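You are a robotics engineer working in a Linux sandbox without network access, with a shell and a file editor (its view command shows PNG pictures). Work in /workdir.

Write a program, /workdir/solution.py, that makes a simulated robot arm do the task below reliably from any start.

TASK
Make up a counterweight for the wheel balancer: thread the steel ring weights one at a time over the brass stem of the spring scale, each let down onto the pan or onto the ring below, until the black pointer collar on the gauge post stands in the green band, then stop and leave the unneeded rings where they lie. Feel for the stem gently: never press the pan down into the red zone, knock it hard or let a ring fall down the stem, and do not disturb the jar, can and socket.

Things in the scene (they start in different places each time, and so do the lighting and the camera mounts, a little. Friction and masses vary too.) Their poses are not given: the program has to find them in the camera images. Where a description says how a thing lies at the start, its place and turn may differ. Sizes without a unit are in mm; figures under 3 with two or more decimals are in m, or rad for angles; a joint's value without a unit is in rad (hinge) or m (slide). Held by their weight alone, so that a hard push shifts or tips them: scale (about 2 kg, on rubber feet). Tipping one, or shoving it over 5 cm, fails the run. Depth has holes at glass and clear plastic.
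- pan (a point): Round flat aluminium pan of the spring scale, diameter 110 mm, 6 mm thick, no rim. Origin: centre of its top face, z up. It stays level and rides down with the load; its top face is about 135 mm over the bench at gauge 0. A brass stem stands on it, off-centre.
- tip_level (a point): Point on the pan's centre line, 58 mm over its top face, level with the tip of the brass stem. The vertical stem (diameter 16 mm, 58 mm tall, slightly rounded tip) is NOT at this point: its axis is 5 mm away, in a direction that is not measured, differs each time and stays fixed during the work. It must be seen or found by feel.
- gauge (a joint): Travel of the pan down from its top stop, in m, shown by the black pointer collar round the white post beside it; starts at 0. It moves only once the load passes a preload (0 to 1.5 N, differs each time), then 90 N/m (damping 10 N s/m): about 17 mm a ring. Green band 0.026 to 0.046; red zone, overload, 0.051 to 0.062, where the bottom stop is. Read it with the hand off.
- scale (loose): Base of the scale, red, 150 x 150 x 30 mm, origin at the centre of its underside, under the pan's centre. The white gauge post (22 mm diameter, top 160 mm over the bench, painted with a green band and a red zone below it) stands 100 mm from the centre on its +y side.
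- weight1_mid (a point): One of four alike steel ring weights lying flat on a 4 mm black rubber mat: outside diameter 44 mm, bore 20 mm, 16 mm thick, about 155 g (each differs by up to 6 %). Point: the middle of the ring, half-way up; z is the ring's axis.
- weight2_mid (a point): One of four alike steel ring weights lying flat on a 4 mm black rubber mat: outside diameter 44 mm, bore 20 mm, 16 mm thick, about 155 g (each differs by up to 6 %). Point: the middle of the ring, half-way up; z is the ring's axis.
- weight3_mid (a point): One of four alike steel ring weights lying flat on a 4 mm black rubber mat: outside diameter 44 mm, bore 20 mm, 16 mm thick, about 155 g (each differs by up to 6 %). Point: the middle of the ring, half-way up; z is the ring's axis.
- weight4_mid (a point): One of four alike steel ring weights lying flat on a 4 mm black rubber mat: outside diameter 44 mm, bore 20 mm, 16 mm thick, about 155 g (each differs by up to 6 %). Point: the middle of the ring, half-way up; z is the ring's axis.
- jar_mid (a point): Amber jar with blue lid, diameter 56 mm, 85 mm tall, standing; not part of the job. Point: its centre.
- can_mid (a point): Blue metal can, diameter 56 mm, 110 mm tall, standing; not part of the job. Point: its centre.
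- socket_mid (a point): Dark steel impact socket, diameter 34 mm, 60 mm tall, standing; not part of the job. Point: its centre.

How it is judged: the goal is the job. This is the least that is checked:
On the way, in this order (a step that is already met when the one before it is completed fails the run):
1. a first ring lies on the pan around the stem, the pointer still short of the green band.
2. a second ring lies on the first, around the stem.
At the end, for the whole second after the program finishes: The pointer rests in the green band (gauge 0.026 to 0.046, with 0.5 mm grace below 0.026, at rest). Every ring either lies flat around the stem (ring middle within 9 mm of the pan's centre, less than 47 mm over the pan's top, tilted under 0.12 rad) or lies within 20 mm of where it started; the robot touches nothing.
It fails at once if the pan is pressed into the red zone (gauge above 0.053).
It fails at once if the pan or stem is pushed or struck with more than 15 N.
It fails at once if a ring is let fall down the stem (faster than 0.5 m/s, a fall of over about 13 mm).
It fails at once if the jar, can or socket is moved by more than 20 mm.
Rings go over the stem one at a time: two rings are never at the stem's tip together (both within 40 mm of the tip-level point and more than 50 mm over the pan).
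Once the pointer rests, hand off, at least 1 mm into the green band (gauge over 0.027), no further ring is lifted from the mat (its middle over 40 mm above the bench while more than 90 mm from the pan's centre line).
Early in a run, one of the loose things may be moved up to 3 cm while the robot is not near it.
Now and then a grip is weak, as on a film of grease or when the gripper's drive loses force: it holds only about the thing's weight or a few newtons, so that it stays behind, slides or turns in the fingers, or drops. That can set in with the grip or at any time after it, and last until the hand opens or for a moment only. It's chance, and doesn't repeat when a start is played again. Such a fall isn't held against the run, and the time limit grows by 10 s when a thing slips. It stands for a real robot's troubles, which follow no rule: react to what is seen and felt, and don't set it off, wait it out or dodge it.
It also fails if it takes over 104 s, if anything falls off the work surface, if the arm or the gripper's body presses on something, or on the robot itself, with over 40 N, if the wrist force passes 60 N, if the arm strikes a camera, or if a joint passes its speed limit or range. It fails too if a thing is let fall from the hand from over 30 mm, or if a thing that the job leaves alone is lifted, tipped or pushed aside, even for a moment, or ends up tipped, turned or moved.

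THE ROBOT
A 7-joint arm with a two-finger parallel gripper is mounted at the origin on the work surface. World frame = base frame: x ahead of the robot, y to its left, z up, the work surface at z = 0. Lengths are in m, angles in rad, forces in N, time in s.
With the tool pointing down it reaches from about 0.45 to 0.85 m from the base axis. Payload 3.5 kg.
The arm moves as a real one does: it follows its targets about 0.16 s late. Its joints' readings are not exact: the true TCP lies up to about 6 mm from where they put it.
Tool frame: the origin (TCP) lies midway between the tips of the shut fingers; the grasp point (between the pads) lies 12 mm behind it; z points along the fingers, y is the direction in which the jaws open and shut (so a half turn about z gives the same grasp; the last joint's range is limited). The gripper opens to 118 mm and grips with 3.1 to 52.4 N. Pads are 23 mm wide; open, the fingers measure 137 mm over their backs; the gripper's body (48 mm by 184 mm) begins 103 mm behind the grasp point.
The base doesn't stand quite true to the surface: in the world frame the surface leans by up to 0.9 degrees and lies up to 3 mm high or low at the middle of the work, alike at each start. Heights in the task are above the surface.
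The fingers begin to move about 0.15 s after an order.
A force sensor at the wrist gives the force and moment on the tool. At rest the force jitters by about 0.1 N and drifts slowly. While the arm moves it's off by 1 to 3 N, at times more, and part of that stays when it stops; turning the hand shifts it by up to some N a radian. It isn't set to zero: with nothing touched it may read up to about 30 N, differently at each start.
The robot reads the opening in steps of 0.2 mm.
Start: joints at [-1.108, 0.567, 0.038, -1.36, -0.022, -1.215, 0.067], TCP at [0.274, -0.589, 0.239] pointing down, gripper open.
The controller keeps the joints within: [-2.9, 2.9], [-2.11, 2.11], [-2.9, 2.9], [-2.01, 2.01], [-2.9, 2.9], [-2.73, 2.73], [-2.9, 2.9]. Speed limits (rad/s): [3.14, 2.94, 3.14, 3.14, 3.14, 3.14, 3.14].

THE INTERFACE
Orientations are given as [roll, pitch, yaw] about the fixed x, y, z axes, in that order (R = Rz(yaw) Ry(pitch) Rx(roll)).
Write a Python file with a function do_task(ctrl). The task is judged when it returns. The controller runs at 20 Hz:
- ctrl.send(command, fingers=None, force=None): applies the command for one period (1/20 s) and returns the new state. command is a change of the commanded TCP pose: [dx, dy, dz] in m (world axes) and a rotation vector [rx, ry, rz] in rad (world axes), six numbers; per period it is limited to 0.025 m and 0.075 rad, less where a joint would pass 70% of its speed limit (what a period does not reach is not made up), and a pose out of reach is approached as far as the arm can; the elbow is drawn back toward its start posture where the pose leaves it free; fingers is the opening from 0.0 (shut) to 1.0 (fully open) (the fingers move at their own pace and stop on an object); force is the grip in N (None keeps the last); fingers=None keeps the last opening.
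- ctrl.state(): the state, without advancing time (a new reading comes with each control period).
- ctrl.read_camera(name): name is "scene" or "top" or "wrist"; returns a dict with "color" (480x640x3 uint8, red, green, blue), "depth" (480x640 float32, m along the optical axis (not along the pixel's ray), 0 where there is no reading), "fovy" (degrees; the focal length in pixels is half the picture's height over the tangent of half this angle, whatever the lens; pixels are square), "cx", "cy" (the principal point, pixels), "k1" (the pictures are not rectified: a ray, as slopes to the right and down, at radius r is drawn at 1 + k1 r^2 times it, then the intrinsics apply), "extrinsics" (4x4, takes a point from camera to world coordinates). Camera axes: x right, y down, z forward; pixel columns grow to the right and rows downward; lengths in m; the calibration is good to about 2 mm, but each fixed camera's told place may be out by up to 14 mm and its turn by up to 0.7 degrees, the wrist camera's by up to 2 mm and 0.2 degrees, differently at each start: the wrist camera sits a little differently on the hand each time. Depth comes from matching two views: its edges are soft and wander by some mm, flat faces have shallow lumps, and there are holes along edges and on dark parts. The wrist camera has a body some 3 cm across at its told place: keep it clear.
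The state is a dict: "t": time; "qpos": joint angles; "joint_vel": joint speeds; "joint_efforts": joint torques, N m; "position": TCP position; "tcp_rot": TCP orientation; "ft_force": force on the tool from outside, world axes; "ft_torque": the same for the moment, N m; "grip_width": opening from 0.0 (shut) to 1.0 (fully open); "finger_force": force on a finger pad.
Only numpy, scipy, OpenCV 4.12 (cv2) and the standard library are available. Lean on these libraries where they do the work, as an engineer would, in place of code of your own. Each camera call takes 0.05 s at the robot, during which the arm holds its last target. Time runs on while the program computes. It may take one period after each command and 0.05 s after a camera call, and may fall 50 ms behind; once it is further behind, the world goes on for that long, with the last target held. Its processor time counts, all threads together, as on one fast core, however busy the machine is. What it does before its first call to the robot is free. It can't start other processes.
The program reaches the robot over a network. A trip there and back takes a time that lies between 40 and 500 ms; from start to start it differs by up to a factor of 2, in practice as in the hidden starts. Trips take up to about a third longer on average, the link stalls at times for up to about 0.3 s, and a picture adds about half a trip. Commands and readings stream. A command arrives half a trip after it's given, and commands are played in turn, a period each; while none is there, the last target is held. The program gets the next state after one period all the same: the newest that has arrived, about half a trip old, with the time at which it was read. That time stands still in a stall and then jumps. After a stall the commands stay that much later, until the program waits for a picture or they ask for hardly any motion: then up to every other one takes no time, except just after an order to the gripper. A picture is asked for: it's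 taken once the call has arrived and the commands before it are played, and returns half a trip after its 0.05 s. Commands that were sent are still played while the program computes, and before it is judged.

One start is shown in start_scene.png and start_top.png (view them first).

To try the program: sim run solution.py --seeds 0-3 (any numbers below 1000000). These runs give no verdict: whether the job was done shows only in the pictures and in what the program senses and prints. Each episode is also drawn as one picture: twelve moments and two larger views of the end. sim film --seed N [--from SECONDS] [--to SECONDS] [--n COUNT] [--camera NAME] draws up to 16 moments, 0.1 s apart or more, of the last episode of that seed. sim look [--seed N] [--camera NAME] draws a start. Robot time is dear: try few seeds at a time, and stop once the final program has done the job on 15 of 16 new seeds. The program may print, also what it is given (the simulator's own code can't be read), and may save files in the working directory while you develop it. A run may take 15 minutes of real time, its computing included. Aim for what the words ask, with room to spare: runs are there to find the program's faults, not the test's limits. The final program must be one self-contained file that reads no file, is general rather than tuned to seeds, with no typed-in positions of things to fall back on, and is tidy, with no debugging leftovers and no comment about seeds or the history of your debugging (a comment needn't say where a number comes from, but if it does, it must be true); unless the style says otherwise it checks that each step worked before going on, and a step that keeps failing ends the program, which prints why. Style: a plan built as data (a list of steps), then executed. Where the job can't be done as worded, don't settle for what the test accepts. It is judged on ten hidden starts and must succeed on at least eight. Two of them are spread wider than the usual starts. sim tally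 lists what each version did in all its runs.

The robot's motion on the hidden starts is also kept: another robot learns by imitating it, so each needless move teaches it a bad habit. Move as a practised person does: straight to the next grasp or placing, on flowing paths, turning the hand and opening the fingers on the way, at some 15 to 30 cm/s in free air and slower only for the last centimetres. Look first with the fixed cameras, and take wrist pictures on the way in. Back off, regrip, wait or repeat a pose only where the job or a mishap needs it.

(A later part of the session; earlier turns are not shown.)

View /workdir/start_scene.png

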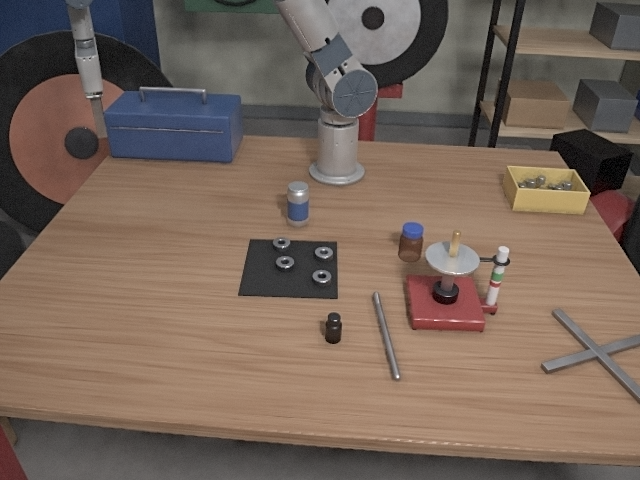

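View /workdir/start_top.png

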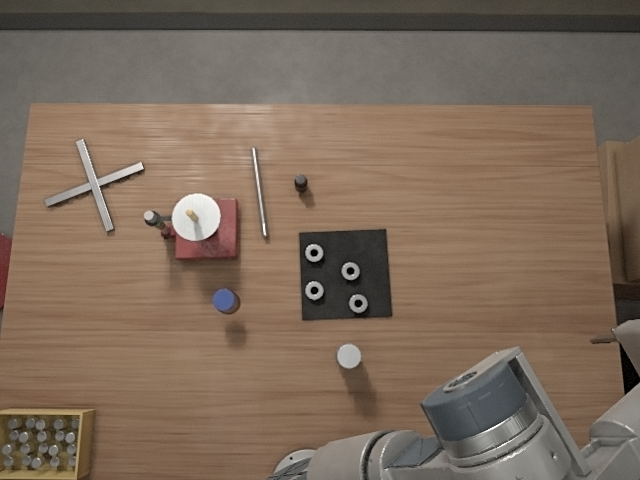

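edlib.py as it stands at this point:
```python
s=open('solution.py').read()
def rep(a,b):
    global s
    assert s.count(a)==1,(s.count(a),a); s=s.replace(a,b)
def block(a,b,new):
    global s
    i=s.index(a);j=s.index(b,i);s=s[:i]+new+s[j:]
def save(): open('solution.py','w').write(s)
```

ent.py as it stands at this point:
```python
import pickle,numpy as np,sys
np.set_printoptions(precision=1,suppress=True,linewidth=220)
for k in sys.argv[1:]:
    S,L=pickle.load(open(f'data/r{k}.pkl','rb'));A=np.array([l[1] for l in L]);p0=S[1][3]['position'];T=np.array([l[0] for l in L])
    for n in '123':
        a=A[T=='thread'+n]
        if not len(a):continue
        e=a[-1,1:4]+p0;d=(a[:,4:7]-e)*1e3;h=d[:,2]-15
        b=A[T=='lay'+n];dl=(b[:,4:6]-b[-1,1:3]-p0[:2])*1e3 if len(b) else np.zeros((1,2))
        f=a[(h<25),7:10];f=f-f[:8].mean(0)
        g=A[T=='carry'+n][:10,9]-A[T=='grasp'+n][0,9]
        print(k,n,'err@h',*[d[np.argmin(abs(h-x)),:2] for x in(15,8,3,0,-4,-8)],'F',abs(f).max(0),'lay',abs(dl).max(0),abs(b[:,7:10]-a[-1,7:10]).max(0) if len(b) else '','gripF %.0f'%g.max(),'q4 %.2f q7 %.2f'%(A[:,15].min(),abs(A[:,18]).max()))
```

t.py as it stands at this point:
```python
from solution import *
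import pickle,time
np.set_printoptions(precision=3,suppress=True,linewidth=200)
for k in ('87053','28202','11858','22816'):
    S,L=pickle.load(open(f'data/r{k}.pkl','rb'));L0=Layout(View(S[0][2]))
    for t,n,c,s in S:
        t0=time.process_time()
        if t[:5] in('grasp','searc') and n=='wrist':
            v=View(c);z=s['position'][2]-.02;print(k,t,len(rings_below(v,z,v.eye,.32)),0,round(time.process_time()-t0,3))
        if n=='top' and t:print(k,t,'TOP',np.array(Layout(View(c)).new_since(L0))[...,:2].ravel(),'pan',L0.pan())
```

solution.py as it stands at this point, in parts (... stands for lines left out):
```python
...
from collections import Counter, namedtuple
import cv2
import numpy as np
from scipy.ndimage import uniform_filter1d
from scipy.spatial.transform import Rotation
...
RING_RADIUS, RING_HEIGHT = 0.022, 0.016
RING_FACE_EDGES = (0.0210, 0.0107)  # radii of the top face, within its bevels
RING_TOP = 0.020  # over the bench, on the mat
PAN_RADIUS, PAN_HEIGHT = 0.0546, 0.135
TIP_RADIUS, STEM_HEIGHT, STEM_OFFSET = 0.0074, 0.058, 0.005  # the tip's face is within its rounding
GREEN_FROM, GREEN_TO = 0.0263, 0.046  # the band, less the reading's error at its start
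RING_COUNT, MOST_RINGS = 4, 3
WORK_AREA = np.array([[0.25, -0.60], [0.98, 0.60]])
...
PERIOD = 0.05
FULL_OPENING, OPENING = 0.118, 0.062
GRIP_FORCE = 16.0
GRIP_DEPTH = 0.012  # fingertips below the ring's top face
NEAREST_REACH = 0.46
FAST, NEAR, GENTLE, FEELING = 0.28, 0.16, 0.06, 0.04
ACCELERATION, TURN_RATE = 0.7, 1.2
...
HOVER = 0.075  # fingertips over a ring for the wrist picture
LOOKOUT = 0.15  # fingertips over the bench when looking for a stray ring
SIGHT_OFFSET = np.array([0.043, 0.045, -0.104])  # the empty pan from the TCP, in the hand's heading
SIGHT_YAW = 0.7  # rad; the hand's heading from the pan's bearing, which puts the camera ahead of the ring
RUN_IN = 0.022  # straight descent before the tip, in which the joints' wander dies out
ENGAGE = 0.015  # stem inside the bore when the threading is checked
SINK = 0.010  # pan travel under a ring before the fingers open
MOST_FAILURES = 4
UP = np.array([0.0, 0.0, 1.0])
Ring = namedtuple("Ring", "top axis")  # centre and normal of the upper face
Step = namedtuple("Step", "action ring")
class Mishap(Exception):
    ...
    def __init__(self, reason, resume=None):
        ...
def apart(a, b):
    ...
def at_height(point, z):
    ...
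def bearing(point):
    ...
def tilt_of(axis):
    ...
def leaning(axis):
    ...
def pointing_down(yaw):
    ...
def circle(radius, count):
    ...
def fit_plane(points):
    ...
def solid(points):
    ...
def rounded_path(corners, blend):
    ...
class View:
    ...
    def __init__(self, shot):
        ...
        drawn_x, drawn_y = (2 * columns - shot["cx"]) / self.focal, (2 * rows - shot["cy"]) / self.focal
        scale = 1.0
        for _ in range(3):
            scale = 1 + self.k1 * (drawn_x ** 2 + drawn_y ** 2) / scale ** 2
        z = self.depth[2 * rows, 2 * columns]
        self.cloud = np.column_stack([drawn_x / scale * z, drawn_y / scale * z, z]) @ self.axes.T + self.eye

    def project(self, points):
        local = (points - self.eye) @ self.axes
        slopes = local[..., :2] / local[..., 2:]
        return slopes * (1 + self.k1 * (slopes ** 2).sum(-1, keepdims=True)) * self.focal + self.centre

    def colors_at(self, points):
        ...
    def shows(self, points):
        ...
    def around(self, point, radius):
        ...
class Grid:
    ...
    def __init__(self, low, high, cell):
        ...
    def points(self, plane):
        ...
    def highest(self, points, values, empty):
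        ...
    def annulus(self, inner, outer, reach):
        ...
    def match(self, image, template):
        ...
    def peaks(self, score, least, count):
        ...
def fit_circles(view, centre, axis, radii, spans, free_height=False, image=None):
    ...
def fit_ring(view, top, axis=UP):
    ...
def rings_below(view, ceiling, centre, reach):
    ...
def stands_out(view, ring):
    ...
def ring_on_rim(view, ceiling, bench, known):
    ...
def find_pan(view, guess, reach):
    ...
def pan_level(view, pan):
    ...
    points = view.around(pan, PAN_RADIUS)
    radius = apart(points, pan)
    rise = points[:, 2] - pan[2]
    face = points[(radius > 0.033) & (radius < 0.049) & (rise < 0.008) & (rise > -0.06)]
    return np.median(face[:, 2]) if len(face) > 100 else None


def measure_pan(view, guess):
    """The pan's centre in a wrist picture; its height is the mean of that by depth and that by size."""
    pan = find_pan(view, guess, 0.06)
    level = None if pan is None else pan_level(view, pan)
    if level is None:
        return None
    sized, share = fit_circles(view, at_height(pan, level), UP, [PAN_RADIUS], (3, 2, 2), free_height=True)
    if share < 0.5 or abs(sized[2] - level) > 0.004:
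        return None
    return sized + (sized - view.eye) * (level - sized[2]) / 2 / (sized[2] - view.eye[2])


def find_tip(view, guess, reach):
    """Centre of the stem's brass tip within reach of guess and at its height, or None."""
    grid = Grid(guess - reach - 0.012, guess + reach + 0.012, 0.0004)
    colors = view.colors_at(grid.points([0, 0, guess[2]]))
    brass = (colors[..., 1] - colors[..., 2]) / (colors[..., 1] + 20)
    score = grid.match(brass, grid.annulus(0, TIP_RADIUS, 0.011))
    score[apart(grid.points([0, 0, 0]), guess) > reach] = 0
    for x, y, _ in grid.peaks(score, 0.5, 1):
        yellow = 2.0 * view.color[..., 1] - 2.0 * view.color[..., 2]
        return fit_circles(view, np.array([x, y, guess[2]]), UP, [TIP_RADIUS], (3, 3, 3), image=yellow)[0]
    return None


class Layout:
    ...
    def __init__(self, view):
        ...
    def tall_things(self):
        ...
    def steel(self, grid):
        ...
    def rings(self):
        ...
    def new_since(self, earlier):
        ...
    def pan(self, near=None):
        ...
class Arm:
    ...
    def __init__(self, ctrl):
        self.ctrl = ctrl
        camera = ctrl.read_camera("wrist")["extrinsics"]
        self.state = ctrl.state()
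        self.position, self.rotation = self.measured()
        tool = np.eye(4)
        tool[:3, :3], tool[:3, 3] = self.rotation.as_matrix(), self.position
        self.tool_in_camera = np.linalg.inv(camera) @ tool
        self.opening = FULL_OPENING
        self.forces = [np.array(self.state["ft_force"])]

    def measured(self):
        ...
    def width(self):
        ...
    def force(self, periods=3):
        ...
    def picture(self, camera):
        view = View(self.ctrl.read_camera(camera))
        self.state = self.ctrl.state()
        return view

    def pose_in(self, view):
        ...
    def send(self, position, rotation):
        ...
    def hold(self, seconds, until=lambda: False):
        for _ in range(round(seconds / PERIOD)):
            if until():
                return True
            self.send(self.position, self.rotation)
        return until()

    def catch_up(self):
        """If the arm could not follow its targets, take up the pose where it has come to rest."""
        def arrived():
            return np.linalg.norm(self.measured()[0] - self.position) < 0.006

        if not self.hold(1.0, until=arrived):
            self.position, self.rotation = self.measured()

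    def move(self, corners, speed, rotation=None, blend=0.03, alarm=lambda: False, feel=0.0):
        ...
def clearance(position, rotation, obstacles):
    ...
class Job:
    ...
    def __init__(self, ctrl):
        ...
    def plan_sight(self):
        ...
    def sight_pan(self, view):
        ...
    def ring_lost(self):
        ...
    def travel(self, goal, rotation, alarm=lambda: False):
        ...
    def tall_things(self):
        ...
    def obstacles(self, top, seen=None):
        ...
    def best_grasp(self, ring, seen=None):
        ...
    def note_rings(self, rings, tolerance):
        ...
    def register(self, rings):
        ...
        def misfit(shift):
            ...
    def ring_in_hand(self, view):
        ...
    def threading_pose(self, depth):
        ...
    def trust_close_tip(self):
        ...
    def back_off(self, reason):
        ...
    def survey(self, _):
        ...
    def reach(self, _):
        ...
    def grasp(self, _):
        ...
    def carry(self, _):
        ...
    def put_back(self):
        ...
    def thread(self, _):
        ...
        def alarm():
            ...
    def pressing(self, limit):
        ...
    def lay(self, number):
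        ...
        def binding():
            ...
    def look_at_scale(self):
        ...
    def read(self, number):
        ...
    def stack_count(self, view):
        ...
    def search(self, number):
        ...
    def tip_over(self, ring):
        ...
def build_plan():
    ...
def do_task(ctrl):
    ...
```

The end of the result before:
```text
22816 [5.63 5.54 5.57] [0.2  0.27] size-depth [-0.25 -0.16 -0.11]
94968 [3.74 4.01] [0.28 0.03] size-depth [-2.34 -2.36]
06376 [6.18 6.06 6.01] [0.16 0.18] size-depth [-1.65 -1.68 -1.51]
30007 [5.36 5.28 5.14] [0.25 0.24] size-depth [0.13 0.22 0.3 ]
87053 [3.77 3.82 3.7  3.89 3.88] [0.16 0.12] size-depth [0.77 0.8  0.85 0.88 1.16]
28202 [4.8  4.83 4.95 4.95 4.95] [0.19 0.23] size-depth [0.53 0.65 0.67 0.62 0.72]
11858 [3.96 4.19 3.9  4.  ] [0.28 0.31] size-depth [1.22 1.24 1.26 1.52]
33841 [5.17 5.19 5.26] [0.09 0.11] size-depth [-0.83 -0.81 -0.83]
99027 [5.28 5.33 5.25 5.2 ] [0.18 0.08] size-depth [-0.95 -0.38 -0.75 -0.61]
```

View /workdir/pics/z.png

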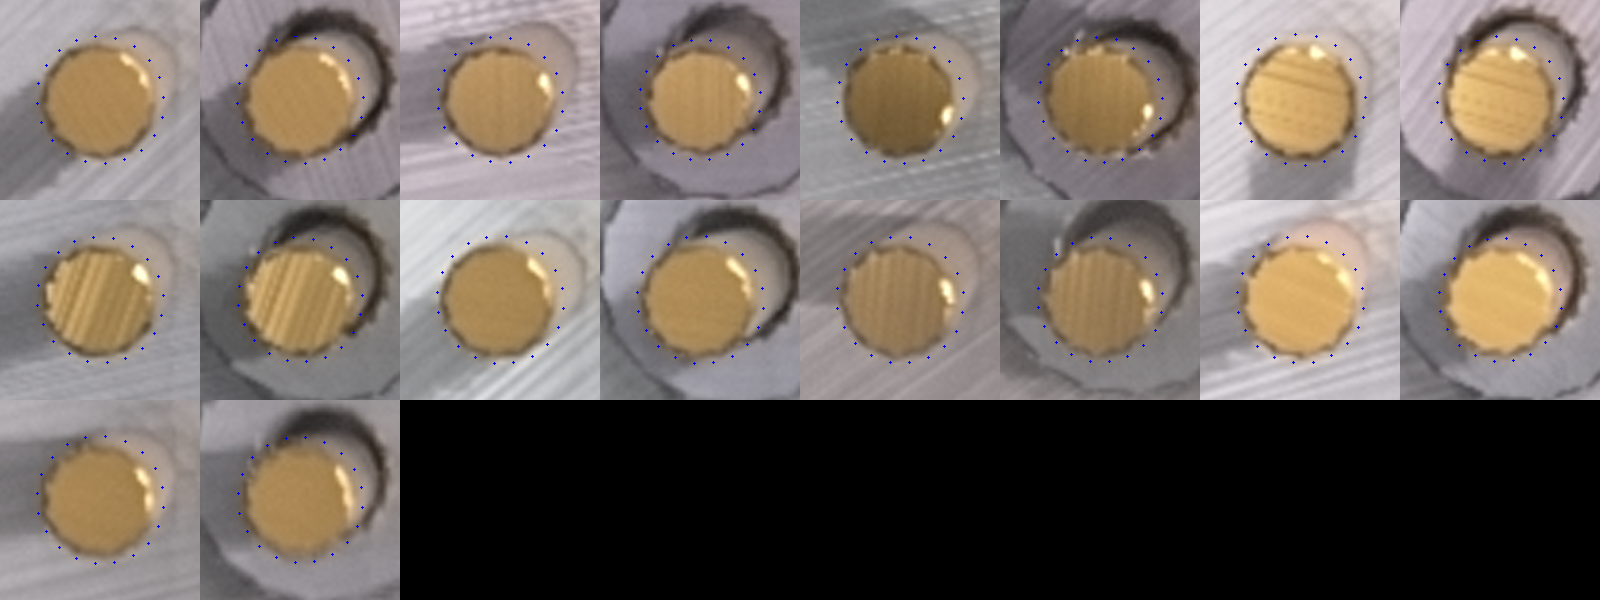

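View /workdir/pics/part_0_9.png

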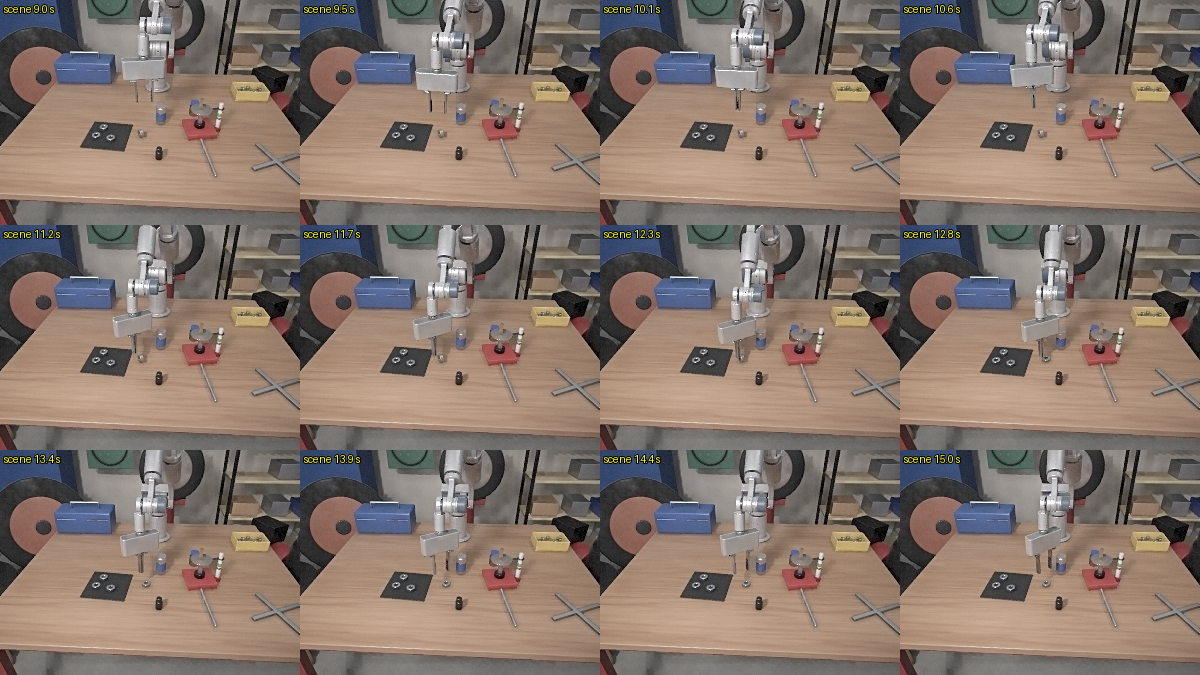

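```bash
cd /workdir; cat > t.py <<'E'
import pickle,numpy as np
np.set_printoptions(precision=3,suppress=True,linewidth=200)
for k in ('19668','30007','11858','33841'):
    S,L=pickle.load(open(f'data/r{k}.pkl','rb'));A=np.array([l[1] for l in L]);T=np.array([l[0] for l in L]);p0=S[1][3]['position']
    r=np.hypot(A[:,4],A[:,5]);print(k)
    for i in {A[:,15].argmin(),r.argmin(),np.where(A[:,6]<.02,r,9).argmin()}:print('  ',T[i],round(r[i],3),A[i,6].round(3),A[i,12:])
    print('   end err',(A[-1,4:7]-A[-1,1:4]-p0)*1e3,(S[-1][3]['position']-A[-1,1:4]-p0)*1e3)
E
python3 t.py; sed -n '/^class Job/,$p' solution.py
```

```text
19668
   grasp3 0.48 0.092 [-0.065  0.514 -0.186 -1.955  0.144 -0.685 -0.736]
   carry3 0.476 0.018 [ 0.02   0.695 -0.328 -1.95   0.4   -0.57  -0.186]
   carry3 0.462 0.214 [ 0.286  0.353 -0.362 -1.835  0.149 -0.982 -0.164]
   end err [ 5.509 14.538  0.058] [ 0.082 -0.401  0.029]
30007
   grasp1 0.509 0.056 [-0.215  0.545  0.157 -1.988 -0.139 -0.621 -0.246]
   reach1 0.496 0.239 [-0.406  0.291  0.049 -1.798 -0.013 -1.052  0.795]
   grasp1 0.509 0.012 [-0.152  0.635  0.072 -1.988 -0.084 -0.526 -0.308]
   end err [-2.306 25.922 -4.399] [0.019 0.055 0.105]
11858
   grasp1 0.549 0.008 [-0.326  0.681  0.098 -1.888 -0.112 -0.58  -0.156]
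   carry1 0.546 0.006 [-0.025  0.701  0.004 -1.862 -0.003 -0.587 -0.849]
   reach3 0.517 0.237 [ 0.018  0.361 -0.099 -1.715  0.041 -1.072 -1.311]
   end err [-7.298 12.886 -1.265] [-0.157  0.108  0.824]
33841
   carry1 0.487 0.019 [ 0.285  0.634 -0.088 -1.991  0.109 -0.529 -0.95 ]
   grasp1 0.492 -0.0 [ 0.279  0.671 -0.08  -1.994  0.108 -0.48  -0.953]
   end err [-8.859 28.275 -5.957] [-0.021 -0.127  0.082]
class Job:
    """The actions of the plan and what they know of the scene."""

    def __init__(self, ctrl):
        self.layout = Layout(View(ctrl.read_camera("top")))
        self.arm = Arm(ctrl)
        self.spare = []  # tops of the rings that lie where they started
        self.strays = []  # tops of the rings that do not
        self.tall = None  # points on the things that the hand has to clear
        self.scale = None  # the same for the scale, from under the pan's centre
        self.shift = None  # from the top camera's places to the wrist camera's
        self.target = None  # the ring being fetched
        self.pan = None
        self.sight = self.heading = None  # the TCP's pose for all pictures of the scale
        self.zero = None  # height of the empty pan
        self.tip = None  # the stem's tip
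        self.close_tip = None  # the same as last seen through a ring's bore
        self.free = None  # the wrist force with nothing touched
        self.held = None  # the ring in the hand, in the tool frame
        self.gauge = 0.0
        self.done = False

    # -- helpers

    def plan_sight(self):
        """Choose the pose for all pictures of the scale: just short of it on the way from the mat."""
        yaw = bearing(self.pan) + SIGHT_YAW
        self.sight = self.pan - Rotation.from_euler("z", yaw).apply(SIGHT_OFFSET)
        self.heading = pointing_down(yaw)

    def sight_pan(self, view):
        """Measure the pan anew; False if it is not in clear view."""
        pan = measure_pan(view, at_height(self.pan, self.sight[2] + SIGHT_OFFSET[2]))
        if pan is not None:
            self.pan = pan
        return pan is not None

    def ring_lost(self):
        return self.arm.width() < 1.6 * RING_RADIUS

    def travel(self, goal, rotation, alarm=lambda: False):
        """Go to goal over everything on the bench, keeping clear of the arm's own base."""
        here = self.arm.position
        corners = [at_height(point, max(point[2], self.sight[2])) for point in (here, goal)] + [goal]
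        low_end = min(here, goal, key=lambda point: point[2])
        blend = np.clip(apart(low_end, self.pan) / 2, 0.03, 0.14)
        middle = (corners[0] + corners[1]) / 2
        radius = min(NEAREST_REACH, apart(here, 0), apart(goal, 0))
        if apart(middle, 0) < radius - 0.005:
            corners.insert(1, at_height(middle * (radius + 0.005) / apart(middle, 0), middle[2]))
        return self.arm.move(corners, FAST, rotation, blend, alarm)

    def tall_things(self):
        return np.vstack([self.tall, self.scale + at_height(self.pan, 0.0)])

    def obstacles(self, top, seen=None):
        """Points on the things that stand round the ring whose top this is."""
        tall = self.tall_things()
        rims = [other + circle(RING_RADIUS, 24) for other in self.spare + self.strays
                if np.linalg.norm(other - top) > RING_RADIUS]
        points = np.vstack([tall[tall[:, 2] > min(top[2] + 0.005, PAN_HEIGHT + 0.02)], *rims]
                           + ([] if seen is None else [seen]))
        distance = apart(points, top)
        return points[(distance > RING_RADIUS + 0.005) & (distance < 0.14)]

    def best_grasp(self, ring, seen=None):
        """(cost, TCP position, rotation): room for the hand first, then the least turning.

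        From afar the turn toward the scale is shared between the two ways. Over the ring, where seen
        holds the wrist camera's obstacles, the hand turns only for room.
        """
        axis = ring.axis if tilt_of(ring.axis) > 0.1 else UP
        position = ring.top - GRIP_DEPTH * axis
        points = self.obstacles(ring.top, seen)
        grasps = []
        for yaw in np.r_[self.arm.rotation.as_euler("xyz")[2], bearing(ring.top) + np.arange(-1.35, 1.96, 0.15)]:
            rotation = leaning(axis) * pointing_down(yaw)
            turning = (rotation * self.arm.rotation.inv()).magnitude()
            onward = (rotation * self.heading.inv()).magnitude() if seen is None else 0.0
            dip = abs(rotation.apply([0, 1, 0])[2])
            cramp = max((0.015 if seen is None else 0.007) - clearance(position, rotation, points), 0)
            grasps.append((0.3 * (turning ** 2 + onward ** 2) + 20 * dip + 400 * cramp, position, rotation))
        return min(grasps, key=lambda grasp: grasp[0])

    def note_rings(self, rings, tolerance):
        """Bring the places of the spare rings up to date; returns the other rings that are off the stem."""
        others = []
        for ring in rings:
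            distances = [apart(ring.top, top) for top in self.spare]
            if distances and min(distances) < tolerance:
                self.spare[int(np.argmin(distances))] = ring.top
            elif apart(ring.top, self.pan) > 0.015:
                others.append(ring)
        return others

    def register(self, rings):
        """Shift the top camera's layout onto the rings of the first wrist picture."""
        def misfit(shift):
            return sum(min(apart(np.array(known) + shift, ring.top).min(), 0.01) for ring in rings) \
                + 0.1 * apart(shift, 0)

        known = self.spare + [self.target]
        shifts = [ring.top - top for ring in rings for top in known if apart(ring.top, top) < 0.055]
        if shifts:
            self.shift = min(shifts, key=misfit)
            self.spare = [top + self.shift for top in self.spare]
            self.target, self.pan, self.tall = self.target + self.shift, self.pan + self.shift, self.tall + self.shift
            self.plan_sight()

    def ring_in_hand(self, view):
        """The held ring in the tool frame, or None."""
        position, rotation = self.arm.pose_in(view)
        local = rotation.inv().apply(view.around(position, 0.03) - position)
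        between = local[(np.abs(local[:, 1]) < 0.017) & (np.abs(local[:, 0]) < 0.02)
                        & (local[:, 2] < 0.006) & (local[:, 2] > -0.035)]
        if len(between) < 100:
            return None
        for top in (at_height(self.held.top, np.median(between[:, 2])), np.median(between, axis=0)):
            ring = fit_ring(view, position + rotation.apply(top), rotation.apply(self.held.axis))
            if ring:
                return Ring(rotation.inv().apply(ring.top - position), rotation.inv().apply(ring.axis))
        return None

    def threading_pose(self, depth):
        """The TCP pose that holds the ring level with the stem's tip this deep in its bore."""
        rotation = self.heading
        axis = rotation.apply(self.held.axis)
        if tilt_of(axis) > 0.06:
            rotation = leaning(axis).inv() * rotation
        return self.tip + (RING_HEIGHT - depth) * UP - rotation.apply(self.held.top), rotation

    def trust_close_tip(self):
        if self.close_tip is not None and apart(self.close_tip, self.tip) < 0.005:
            self.tip = self.tip + 0.7 * at_height(self.close_tip - self.tip, 0.0)

    def back_off(self, reason):
        """Draw the ring off the stem and return to where the stem can be seen."""
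        if not self.ring_lost():
            self.arm.move([at_height(self.arm.position, self.sight[2])], GENTLE)
        raise Mishap(reason, "carry")

    # -- actions

    def survey(self, _):
        """Find the rings, the scale and what stands in the way with the top camera."""
        self.spare, self.pan = self.layout.rings(), self.layout.pan()
        if len(self.spare) < MOST_RINGS or self.pan is None:
            self.layout = Layout(self.arm.picture("top"))
            raise Mishap("the top camera does not show the rings and the scale", "survey")
        tall = self.layout.tall_things()
        on_scale = apart(tall, self.pan) < 0.118
        self.tall, self.scale = tall[~on_scale], tall[on_scale] - at_height(self.pan, 0.0)
        self.plan_sight()

    def reach(self, _):
        """Go over the handiest ring, a stray one if there is any."""
        pool = self.strays or self.spare
        if not pool:
            raise Mishap("no ring is left")
        grasps = [self.best_grasp(Ring(top, UP)) for top in pool]
        costs = [cost + 4 * apart(top, self.pan) + 100 * max(abs(apart(top, 0) - 0.65) - 0.17, 0)
                 for top, (cost, _, _) in zip(pool, grasps)]
        choice = int(np.argmin(costs))
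        self.target = pool.pop(choice)
        self.arm.opening = OPENING
        hover = self.target + HOVER * UP
        if apart(hover, self.arm.position) < 0.04 and apart(hover, self.pan) > 0.15:
            self.arm.move([hover], NEAR, grasps[choice][2])
        else:
            self.travel(hover, grasps[choice][2])

    def grasp(self, _):
        """Find the ring in a wrist picture, go down round it and close the fingers."""
        arm = self.arm
        view = arm.picture("wrist")
        ceiling = arm.pose_in(view)[0][2] - 0.03
        rings = rings_below(view, ceiling, self.target, 0.15)
        if self.shift is None:
            self.register(rings)
        others = sorted(self.note_rings(rings, 0.010), key=lambda ring: apart(ring.top, self.target))
        if not others or apart(others[0].top, self.target) > 0.045:
            raise Mishap("no ring lies where one was expected", "search")
        ring = others[0]
        if not self.strays:
            self.note_rings(others[1:], 0.036)
        self.target = ring.top
        arm.catch_up()
        seen = solid(view.around(ring.top, 0.12))
        _, position, rotation = self.best_grasp(ring, seen[seen[:, 2] < ceiling])
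        above = position - rotation.apply([0, 0, 0.05])
        if (rotation * arm.rotation.inv()).magnitude() > 0.35:
            arm.move([above], NEAR, rotation)
        free = np.array(arm.state["ft_force"])
        if not arm.move([above, position], NEAR, rotation, 0.025, lambda: arm.force(2)[2] - free[2] > 8):
            raise Mishap("the fingers met something on the way down", "search")
        arm.hold(0.1)
        arm.opening = 0.0
        arm.send(position + 0.001 * UP, rotation)  # keeps the settling arm from leaning on the ring
        if self.zero is None:
            pan = Layout(arm.picture("top")).pan(self.pan - self.shift)
            self.pan = self.pan if pan is None else pan + self.shift
        arm.hold(1.2, until=lambda: arm.state["finger_force"] > GRIP_FORCE / 2 or self.ring_lost())
        if abs(arm.width() - 2 * RING_RADIUS) > 0.004:
            raise Mishap("the fingers did not close across the ring", "search")
        self.held = Ring(-GRIP_DEPTH * UP, -UP)

    def carry(self, _):
        """Bring the ring beside the stem and find both in one wrist picture."""
        arm = self.arm
        if self.zero is None:
            self.plan_sight()
        if self.ring_lost() or not self.travel(self.sight, self.heading, self.ring_lost):
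            raise Mishap("the ring slipped out of the fingers", "search")
        view = arm.picture("wrist")
        arm.catch_up()
        if self.ring_lost():
            raise Mishap("the ring slipped out of the fingers", "search")
        if not self.sight_pan(view):
            rough = find_pan(view, self.pan, 0.09)
            self.pan = self.pan if rough is None else rough
            raise Mishap("the pan is not in clear view", "carry")
        tip = find_tip(view, self.pan + STEM_HEIGHT * UP, STEM_OFFSET + 0.003)
        if tip is None or abs(apart(tip, self.pan) - STEM_OFFSET) > 0.0025:
            raise Mishap("the stem's tip is not in clear view", "carry")
        self.tip = tip
        self.trust_close_tip()
        if self.zero is None:
            self.zero = self.pan[2]
        held = self.ring_in_hand(view)
        if held is None or tilt_of(-held.axis) > 0.3:
            self.put_back()
        self.held = held

    def put_back(self):
        """Set down a ring that has turned in the fingers, to take it anew."""
        arm = self.arm
        if self.travel(self.target + 0.03 * UP, arm.rotation, self.ring_lost):
            arm.hold(0.3)
            free = arm.force()
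            arm.move([self.target - GRIP_DEPTH * UP], FEELING, alarm=lambda: arm.force()[2] - free[2] > 3)
        raise Mishap("the ring did not sit square in the fingers", "search")

    def thread(self, _):
        """Feel the ring over the stem's tip, and see that the pan has not given way."""
        arm = self.arm
        entry, rotation = self.threading_pose(0.0)
        self.free = arm.force(1)

        def alarm():
            if arm.measured()[0][2] > entry[2] + 0.005:
                self.free = arm.force(6)
            return self.pressing(2.5) or self.ring_lost()

        corner = entry + (RUN_IN + 0.015) * UP
        entered = arm.move([corner, entry - ENGAGE * UP], NEAR, rotation, 0.015, alarm, RUN_IN + ENGAGE + 0.005)
        view = arm.picture("wrist")
        if self.ring_lost():
            raise Mishap("the ring slipped out of the fingers over the scale", "search")
        level = pan_level(view, self.pan)
        if level is None:
            self.back_off("the pan is not in clear view")
        self.close_tip = find_tip(view, at_height(self.tip, level + STEM_HEIGHT), 0.005)
        print("dbg bore", (self.close_tip - self.tip) * 1e3 if self.close_tip is not None else None, self.held.top * 1e3, self.held.axis[:2])
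        if not entered or level < self.pan[2] - 0.004:
            self.back_off("the ring bears on the stem's tip")
        self.held = self.ring_in_hand(view) or self.held
        self.trust_close_tip()

    def pressing(self, limit):
        push = self.arm.force() - self.free
        return push[2] > limit or np.hypot(push[0], push[1]) > 5.0

    def lay(self, number):
        """Let the ring down until the pan carries it, and open the fingers."""
        arm = self.arm
        seat = STEM_HEIGHT - (number - 1) * RING_HEIGHT
        touch = self.threading_pose(seat)[0]

        def binding():
            return self.pressing(2.5 if arm.measured()[0][2] > touch[2] + 0.004 else 5.0)

        path = [at_height(touch, arm.position[2] - 0.008), touch - SINK * UP]
        if not arm.move(path, GENTLE, alarm=binding) and arm.measured()[0][2] > touch[2] + 0.004:
            self.back_off("the ring binds on the stem")
        arm.hold(0.6, until=lambda: arm.measured()[0][2] < touch[2] - 0.002)
        print("dbg lay", arm.force() - self.free)
        arm.opening = OPENING
        if not arm.hold(1.5, until=lambda: arm.width() > OPENING - 0.008):
            raise Mishap("the fingers do not open")

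    def look_at_scale(self):
        """Draw the open hand up and back to the sight; returns a picture and the rings round the stem."""
        self.arm.move([at_height(self.arm.position, self.sight[2]), self.sight], FAST, self.heading, 0.045)
        view = self.arm.picture("wrist")
        return view, self.stack_count(view) if self.sight_pan(view) else None

    def read(self, number):
        """With the hand off, see that the ring lies on the stack and read the gauge."""
        _, stack = self.look_at_scale()
        if stack is None:
            raise Mishap("the pan is not in clear view", "read")
        if stack != number:
            raise Mishap(f"{stack} rings lie round the stem, not {number}", "search")
        self.gauge = self.zero - self.pan[2]
        print(f"ring {number} lies on the scale, gauge {self.gauge * 1000:.1f} mm")
        if self.gauge > GREEN_TO:
            raise Mishap("the pointer is past the green band")
        self.done = self.gauge >= GREEN_FROM

    def stack_count(self, view):
        """How many rings lie round the stem, from the height of the uppermost face."""
        points = view.around(self.tip, RING_RADIUS)
        radius, rise = apart(points, self.tip), points[:, 2] - self.pan[2]
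        face = rise[(radius > 0.013) & (radius < 0.018) & (rise < STEM_HEIGHT + 0.005) & (rise > -0.005)]
        return round(np.median(face) / RING_HEIGHT) if len(face) > 20 else 0

    def search(self, number):
        """Find the ring that got away, since it may not be left where it fell; returns the next action."""
        arm = self.arm
        arm.opening = OPENING
        if arm.position[2] < self.target[2] + HOVER:
            arm.hold(1.0, until=lambda: arm.width() > OPENING - 0.008)
            arm.move([at_height(arm.position, self.target[2] + HOVER)], NEAR)
        else:
            arm.hold(0.5)
        if self.tip is not None and apart(arm.position, self.pan) < 0.09:
            view, stack = self.look_at_scale()
            if stack == number:
                return "read"
        else:
            view = arm.picture("wrist")
        visited, lookouts = [], [self.target, self.sight]
        while True:
            ceiling = arm.pose_in(view)[0][2] - 0.02
            self.strays = [ring.top for ring in self.note_rings(rings_below(view, ceiling, view.eye, 0.32), 0.018)]
            if self.strays:
                break
            standing = ring_on_rim(view, ceiling, self.shift[2], self.tall_things())
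            if standing:
                self.tip_over(standing)
                raise Mishap("the ring stood on its rim and has been tipped over", "search")
            hints = [place + self.shift for place in Layout(arm.picture("top")).new_since(self.layout)]
            hints = [place for place in hints if apart(place, self.pan) > 0.14 and apart(place, 0) < 0.88
                     and all(apart(place, other) > 0.03 for other in self.spare + visited)]
            print("dbg hints", hints)
            if hints and len(visited) < 3:
                visited.append(hints[0])
                self.travel(at_height(hints[0], LOOKOUT), pointing_down(bearing(hints[0])))
            elif lookouts:
                self.travel(at_height(lookouts.pop(0), self.sight[2]), self.heading)
            else:
                raise Mishap("the ring is nowhere to be seen")
            view = arm.picture("wrist")
        while self.spare and len(self.spare) + len(self.strays) + number - 1 > RING_COUNT:
            self.spare.pop(int(np.argmin([apart(np.array(self.strays), top).min() for top in self.spare])))
        return "reach"

    def tip_over(self, ring):
        """Push a standing ring over with the shut fingers, toward the side with more room."""
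        arm = self.arm
        points = self.obstacles(at_height(ring.top, RING_HEIGHT))
        push = max((ring.axis, -ring.axis), key=lambda way: apart(points, ring.top + 0.03 * way).min(initial=1.0))
        yaw = arm.rotation.as_euler("xyz")[2]
        rotation = pointing_down(yaw + (bearing(push) - yaw + np.pi / 4) % (np.pi / 2) - np.pi / 4)
        start = ring.top - 0.032 * push - 0.010 * UP
        arm.opening = 0.0
        self.travel(start + 0.03 * UP, rotation)
        arm.catch_up()
        self.free = arm.force(1)
        arm.move([start, start + 0.036 * push], GENTLE, blend=0.01,
                 alarm=lambda: np.linalg.norm(arm.force() - self.free) > 8)
        arm.move([at_height(arm.position, self.shift[2] + RING_HEIGHT + HOVER)], NEAR)


# ---------------------------------------------------------------- the plan

def build_plan():
    plan = [Step("survey", 0)]
    for ring in range(1, MOST_RINGS + 1):
        plan += [Step(action, ring) for action in ("reach", "grasp", "carry", "thread", "lay", "read")]
    return plan


def do_task(ctrl):
    job, plan, failures = Job(ctrl), build_plan(), Counter()
    pending = list(plan)
    while pending and not job.done:
        step = pending.pop(0)
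        try:
            resume = getattr(job, step.action)(step.ring)
        except Mishap as mishap:
            failures[step] += 1
            resume = mishap.resume
            print(f"{step.action} (ring {step.ring}): {mishap}")
            if resume is None or failures[step] >= MOST_FAILURES:
                print("stopped: this step cannot be made to work")
                return
        if resume:
            step = Step(resume, step.ring)
            pending = plan[plan.index(step):] if step in plan else [step]
    print("done: the pointer stands in the green band" if job.done else "stopped: the pointer is short of the green band")
```

```bash
cd /workdir; cat > ed.py <<'E'
from edlib import *
import edlib,re
edlib.s=re.sub(r' *print\("dbg.*\n','',edlib.s)
# depth scale
rep("    def project(self, points):",'''    def scale_depth(self, factor):
        self.depth = self.depth * np.float32(factor)
        self.cloud = self.eye + (self.cloud - self.eye) * factor

    def project(self, points):''')
block("def measure_pan(","def find_tip(",'''def measure_pan(view, guess):
    """In a wrist picture: the pan's centre by its apparent size and its height by the depth, or None."""
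    pan = find_pan(view, guess, 0.06)
    level = None if pan is None else pan_level(view, pan)
    if level is None:
        return None
    centre, share = fit_circles(view, at_height(pan, level), UP, [PAN_RADIUS], (3, 2, 2), free_height=True)
    return (centre, level) if share > 0.5 and abs(centre[2] - level) < 0.008 else None


''')
rep("        self.opening = FULL_OPENING\n","        self.depth_scale = 1.0  # of the wrist camera\n        self.opening = FULL_OPENING\n")
rep("        self.state = self.ctrl.state()\n        return view","        if camera == \"wrist\":\n            view.scale_depth(self.depth_scale)\n        self.state = self.ctrl.state()\n        return view")
block("    def plan_sight(","    def ring_lost",'''    def plan_sight(self):
        """Choose the pose for all pictures of the scale: just short of it on the way from the mat."""
        yaw = bearing(self.pan) + SIGHT_YAW
        empty_pan = self.pan if self.zero is None else at_height(self.pan, self.zero)
        self.sight = empty_pan - Rotation.from_euler("z", yaw).apply(SIGHT_OFFSET)
        self.heading = pointing_down(yaw)

    def sight_pan(self, view):
        """Measure the pan anew; False if it is not in clear view. The empty pan calibrates the depth."""
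        found = measure_pan(view, at_height(self.pan, self.sight[2] + SIGHT_OFFSET[2]))
        if found is None:
            return False
        self.pan, level = found
        if self.zero is None:
            factor = (view.eye[2] - self.pan[2]) / (view.eye[2] - level)
            self.arm.depth_scale *= factor
            view.scale_depth(factor)
        else:
            self.pan[2] = (self.pan[2] + level) / 2
        return True

''')
block("    def catch_up(","    def move(",'''    def catch_up(self, tolerance=0.006):
        """If the arm could not follow its targets, take up the pose where it has come to rest."""
        def arrived():
            position, rotation = self.measured()
            return np.linalg.norm(position - self.position) < tolerance \\
                and (rotation * self.rotation.inv()).magnitude() < 8 * tolerance

        if not self.hold(1.0, until=arrived):
            self.position, self.rotation = self.measured()

''')
rep("        self.close_tip = None  # the same as last seen through a ring's bore\n","        self.met_tip = None  # the same as seen through the bore of a ring that has met it\n")
rep("        self.gauge = 0.0\n","")
rep("        self.shift = None  # from the top camera's places to the wrist camera's\n","        self.shift = np.zeros(3)  # from the top camera's places to the wrist camera's\n")
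rep("        if self.shift is None:\n            self.register(rings)","        if not self.shift.any():\n            self.register(rings)")
block("    def trust_close_tip","    def back_off","")
rep("""            self.arm.move([at_height(self.arm.position, self.sight[2])], GENTLE)
""","""            self.arm.move([at_height(self.arm.position, self.sight[2])], GENTLE)
            self.arm.catch_up(0.0012)
""")
rep('''        return np.vstack([self.tall, self.scale + at_height(self.pan, 0.0)])
''','''        """Points to keep clear of; the scale counts as wider until the wrist camera has seen it."""
        outward = self.scale * [1, 1, 0] / (apart(self.scale, 0)[:, None] + 1e-6)
        return np.vstack([self.tall, self.scale + at_height(self.pan, 0.0) + (0.025 * outward) * (self.zero is None)])
''')
rep("        if len(self.spare) < MOST_RINGS or self.pan is None:","        if not self.spare or self.pan is None:")
rep('''    def reach(self, _):
        """Go over the handiest ring, a stray one if there is any."""
''','''    def reach(self, number):
        """Go over the handiest ring, a stray one if there is any."""
        if not self.strays and not self.spare:
            self.spare = [top + self.shift for top in Layout(self.arm.picture("top")).rings()
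                          if apart(top, self.pan) > 0.14]
'''.replace("number","_"))
rep("    def grasp(self, _):","    def grasp(self, number):")
rep("            self.note_rings(others[1:], 0.036)\n","            hidden_so_far = self.note_rings(others[1:], 0.036)\n            self.spare += [other.top for other in hidden_so_far][:max(RING_COUNT - number - len(self.spare), 0)]\n")
rep('arm.state["finger_force"] > GRIP_FORCE / 2 or self.ring_lost())','self.ring_lost() or (self.ring_spanned() and arm.state["finger_force"] > 1))')
rep("        if abs(arm.width() - 2 * RING_RADIUS) > 0.004:","        if not self.ring_spanned():")
rep("    def ring_lost(self):","    def ring_spanned(self):\n        return abs(self.arm.width() - 2 * RING_RADIUS) < 0.004\n\n    def ring_lost(self):")
rep("""        if self.zero is None:
            self.plan_sight()
        if self.ring_lost() or""","""        if self.ring_lost() or""")
rep("            self.pan = self.pan if pan is None else pan + self.shift\n","            self.pan = self.pan if pan is None else pan + self.shift\n            self.plan_sight()\n")
rep("""else rough
""","""else rough
            self.plan_sight()
""")
rep("""            raise Mishap("the stem's tip is not""","""            self.plan_sight()
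            raise Mishap("the stem's tip is not""")
rep("""        self.tip = tip
        self.trust_close_tip()
""","""        self.tip = tip
        if self.met_tip is not None and apart(self.met_tip, tip) < 0.006:
            self.tip = tip + 0.7 * at_height(self.met_tip - tip, 0.0)
""")
rep("corner = entry + (RUN_IN + 0.015) * UP","corner = at_height(entry, min(entry[2] + RUN_IN + 0.015, arm.position[2]))")
block("        self.close_tip = find_tip(","    def pressing",'''        if level < self.pan[2] - 0.004:
            self.met_tip = find_tip(view, at_height(self.tip, level + STEM_HEIGHT), 0.005)
            self.back_off("the ring bears on the stem's tip")
        if not entered:
            self.back_off("the ring met resistance")
        self.held = self.ring_in_hand(view) or self.held

''')
block("        self.gauge = self.zero","    def stack_count",'''        gauge = self.zero - self.pan[2]
        print(f"ring {number} lies on the scale, gauge {gauge * 1000:.1f} mm")
        if gauge > GREEN_TO:
            raise Mishap("the pointer is past the green band")
        self.done = gauge >= GREEN_FROM

''')
rep("        return round(np.median(face) / RING_HEIGHT) if len(face) > 20 else 0","        count = np.median(face) / RING_HEIGHT if len(face) > 20 else 0.0\n        return round(count) if abs(count - round(count)) < 0.2 else round(count, 1)")
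rep('''"""How many rings lie round the stem, from the height of the uppermost face."""''','''"""How many rings high the stack round the stem is: a whole number if they lie flat."""''')
rep('f"{stack} rings lie round the stem, not {number}"','f"the stack round the stem is {stack} rings high, not {number}"')
rep('''    print("done: the pointer stands in the green band" if job.done else "stopped: the pointer is short of the green band")''','''    print("done: the pointer stands in the green band" if job.done else "stopped: the green band was not reached")''')
rep("def build_plan():\n","def build_plan():\n    \"\"\"Steps for as many rings as can be needed; the work ends with the first reading in the green band.\"\"\"\n")
rep('''def do_task(ctrl):
''','''def do_task(ctrl):
    """Carry out the plan. A step that fails, or the search after one, names the action to go on from."""
''')
save()
E
python3 ed.py; awk 'length>120{print FILENAME": "FNR}' solution.py; python3 -m pyflakes solution.py 2>/dev/null; cat solution.py harness.py > dev.py; sim run dev.py --seeds 20-23 | tee out.txt; python3 ent.py $(awk '/rec /{print $2}' out.txt)
```

```text
seed 20: ran (37.65 s)
  peaks (forces smoothed over 0.04 s; joint_speed as a share of its limit): {'wrist_N': 16.82, 'joint_speed': 0.2}
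  printed:
    ring 1 lies on the scale, gauge 4.0 mm
    ring 2 lies on the scale, gauge 19.9 mm
    ring 3 lies on the scale, gauge 37.0 mm
    done: the pointer stands in the green band
    survey0@0.4 reach1@0.4 grasp1@2.4 carry1@4.2 thread1@7.0 lay1@9.1 read1@10.6 reach2@11.9 grasp2@14.2 carry2@15.9 thread2@18.8 lay2@20.9 read2@22.2 reach3@23.5 grasp3@26.0 carry3@27.8 thread3@31.0 lay3@33.2 read3@34.4
    rec 29010
seed 21: ran (35.74 s)
  peaks (forces smoothed over 0.04 s; joint_speed as a share of its limit): {'wrist_N': 7.98, 'joint_speed': 0.3}
  printed:
    ring 1 lies on the scale, gauge 5.6 mm
    ring 2 lies on the scale, gauge 21.6 mm
    ring 3 lies on the scale, gauge 39.5 mm
    done: the pointer stands in the green band
    survey0@0.5 reach1@0.5 grasp1@3.3 carry1@5.1 thread1@7.2 lay1@9.5 read1@11.2 reach2@12.6 grasp2@14.2 carry2@16.0 thread2@18.1 lay2@20.3 read2@21.7 reach3@23.1 grasp3@24.8 carry3@26.6 thread3@29.0 lay3@31.2 read3@32.4
    rec 28021
seed 22: ran (35.13 s, 0.18 s of it while the program computed)
  peaks (forces smoothed over 0.04 s; joint_speed as a share of its limit): {'wrist_N': 6.74, 'joint_speed': 0.27}
  printed:
    ring 1 lies on the scale, gauge 9.4 mm
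    ring 2 lies on the scale, gauge 25.8 mm
    ring 3 lies on the scale, gauge 39.8 mm
    done: the pointer stands in the green band
    survey0@0.5 reach1@0.5 grasp1@3.7 carry1@5.8 thread1@7.9 lay1@10.0 read1@11.6 reach2@13.0 grasp2@14.3 carry2@16.1 thread2@18.0 lay2@20.2 read2@21.7 reach3@23.0 grasp3@24.5 carry3@26.3 thread3@28.5 lay3@30.7 read3@31.8
    rec 95568
seed 23: ran (35.98 s)
  peaks (forces smoothed over 0.04 s; joint_speed as a share of its limit): {'wrist_N': 6.08, 'joint_speed': 0.2}
  printed:
    ring 1 lies on the scale, gauge 7.2 mm
    ring 2 lies on the scale, gauge 23.8 mm
    ring 3 lies on the scale, gauge 39.7 mm
    done: the pointer stands in the green band
    survey0@0.3 reach1@0.3 grasp1@2.7 carry1@4.2 thread1@6.8 lay1@9.1 read1@10.6 reach2@11.9 grasp2@14.1 carry2@15.8 thread2@18.5 lay2@20.6 read2@21.8 reach3@23.1 grasp3@25.4 carry3@27.0 thread3@29.9 lay3@32.1 read3@33.0
    rec 18016
seed 20 drawn, picture: /workdir/pics/film_31_20.png
seed 21 drawn, picture: /workdir/pics/film_31_21.png
seed 22 drawn, picture: /workdir/pics/film_31_22.png
seed 23 drawn, picture: /workdir/pics/film_31_23.png
4 run
29010 1 err@h [ 0.3 -0.6] [ 0.2 -0.4] [ 0.1 -0.3] [ 0.1 -0.3] [ 0.1 -0.3] [ 0.1 -0.3] F [0.8 0.6 1.2] lay [0.5 0.6] [1.7 1.3 2.1] gripF -1 q4 -1.97 q7 1.55
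29010 2 err@h [ 0.7 -1.3] [ 0.3 -0.8] [ 0.2 -0.5] [ 0.2 -0.5] [ 0.1 -0.4] [ 0.1 -0.3] F [1.5 0.9 1. ] lay [0.2 0.4] [0.8 2.  2.5] gripF 11 q4 -1.97 q7 1.55
29010 3 err@h [ 0.2 -0.6] [ 0.1 -0.4] [ 0.1 -0.3] [ 0.1 -0.3] [ 0.1 -0.3] [ 0.1 -0.3] F [1.1 0.9 0.7] lay [0.6 0.5] [1.  1.3 1.8] gripF 17 q4 -1.97 q7 1.55
28021 1 err@h [ 1.2 -0.6] [ 0.5 -0.4] [ 0.3 -0.3] [ 0.2 -0.3] [ 0.2 -0.3] [ 0.2 -0.3] F [1.1 0.6 1.3] lay [0.5 0.5] [0.8 1.3 2.7] gripF -0 q4 -1.75 q7 1.57
28021 2 err@h [0.1 0.1] [0.  0.6] [-0.   0.9] [-0.   1.1] [-0.1  1.3] [-0.1  1.4] F [1.5 1.1 0.9] lay [0.3 0.5] [1.2 1.2 5.6] gripF -1 q4 -1.75 q7 1.57
28021 3 err@h [0.3 1.6] [ 0.3 -0.2] [ 0.3 -0.9] [ 0.2 -0.6] [ 0.1 -0.4] [ 0.1 -0.4] F [1.1 0.9 0.8] lay [0.3 0.3] [1.6 1.  0.8] gripF 7 q4 -1.75 q7 1.57
95568 1 err@h [ 1.6 -0.2] [ 0.8 -0.2] [ 0.4 -0.2] [ 0.3 -0.2] [ 0.2 -0.2] [ 0.2 -0.2] F [0.6 1.3 0.5] lay [0.8 0.4] [1.4 1.3 2.6] gripF -0 q4 -1.88 q7 1.12
95568 2 err@h [0.7 1.3] [ 0.5 -0.1] [ 0.3 -0.3] [ 0.2 -0.3] [ 0.2 -0.3] [ 0.2 -0.3] F [0.6 0.7 0.9] lay [0.2 0.4] [1.1 1.2 1.8] gripF 5 q4 -1.88 q7 1.12
95568 3 err@h [0.3 1.2] [ 0.3 -0.1] [ 0.2 -0.2] [ 0.1 -0.2] [ 0.1 -0.2] [ 0.1 -0.2] F [0.6 1.1 1.5] lay [0.2 0.4] [0.8 0.7 1.1] gripF 6 q4 -1.88 q7 1.12
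18016 1 err@h [ 0.3 -0.6] [ 0.2 -0.4] [ 0.1 -0.3] [ 0.1 -0.3] [ 0.1 -0.3] [ 0.1 -0.3] F [0.6 0.5 1. ] lay [0.6 0.5] [1.3 1.  1.9] gripF -0 q4 -1.92 q7 1.71
18016 2 err@h [ 0.6 -1.3] [ 0.4 -0.9] [ 0.3 -0.7] [ 0.2 -0.5] [ 0.1 -0.4] [ 0.1 -0.4] F [0.7 1.1 1.3] lay [0.3 0.6] [0.8 0.7 2. ] gripF 6 q4 -1.92 q7 1.71
18016 3 err@h [0.2 0.8] [ 0.4 -0.6] [ 0.2 -0.3] [ 0.2 -0.3] [ 0.1 -0.3] [ 0.1 -0.3] F [0.7 0.7 0.8] lay [0.3 0.5] [0.8 1.8 2.5] gripF 1 q4 -1.92 q7 1.71
```

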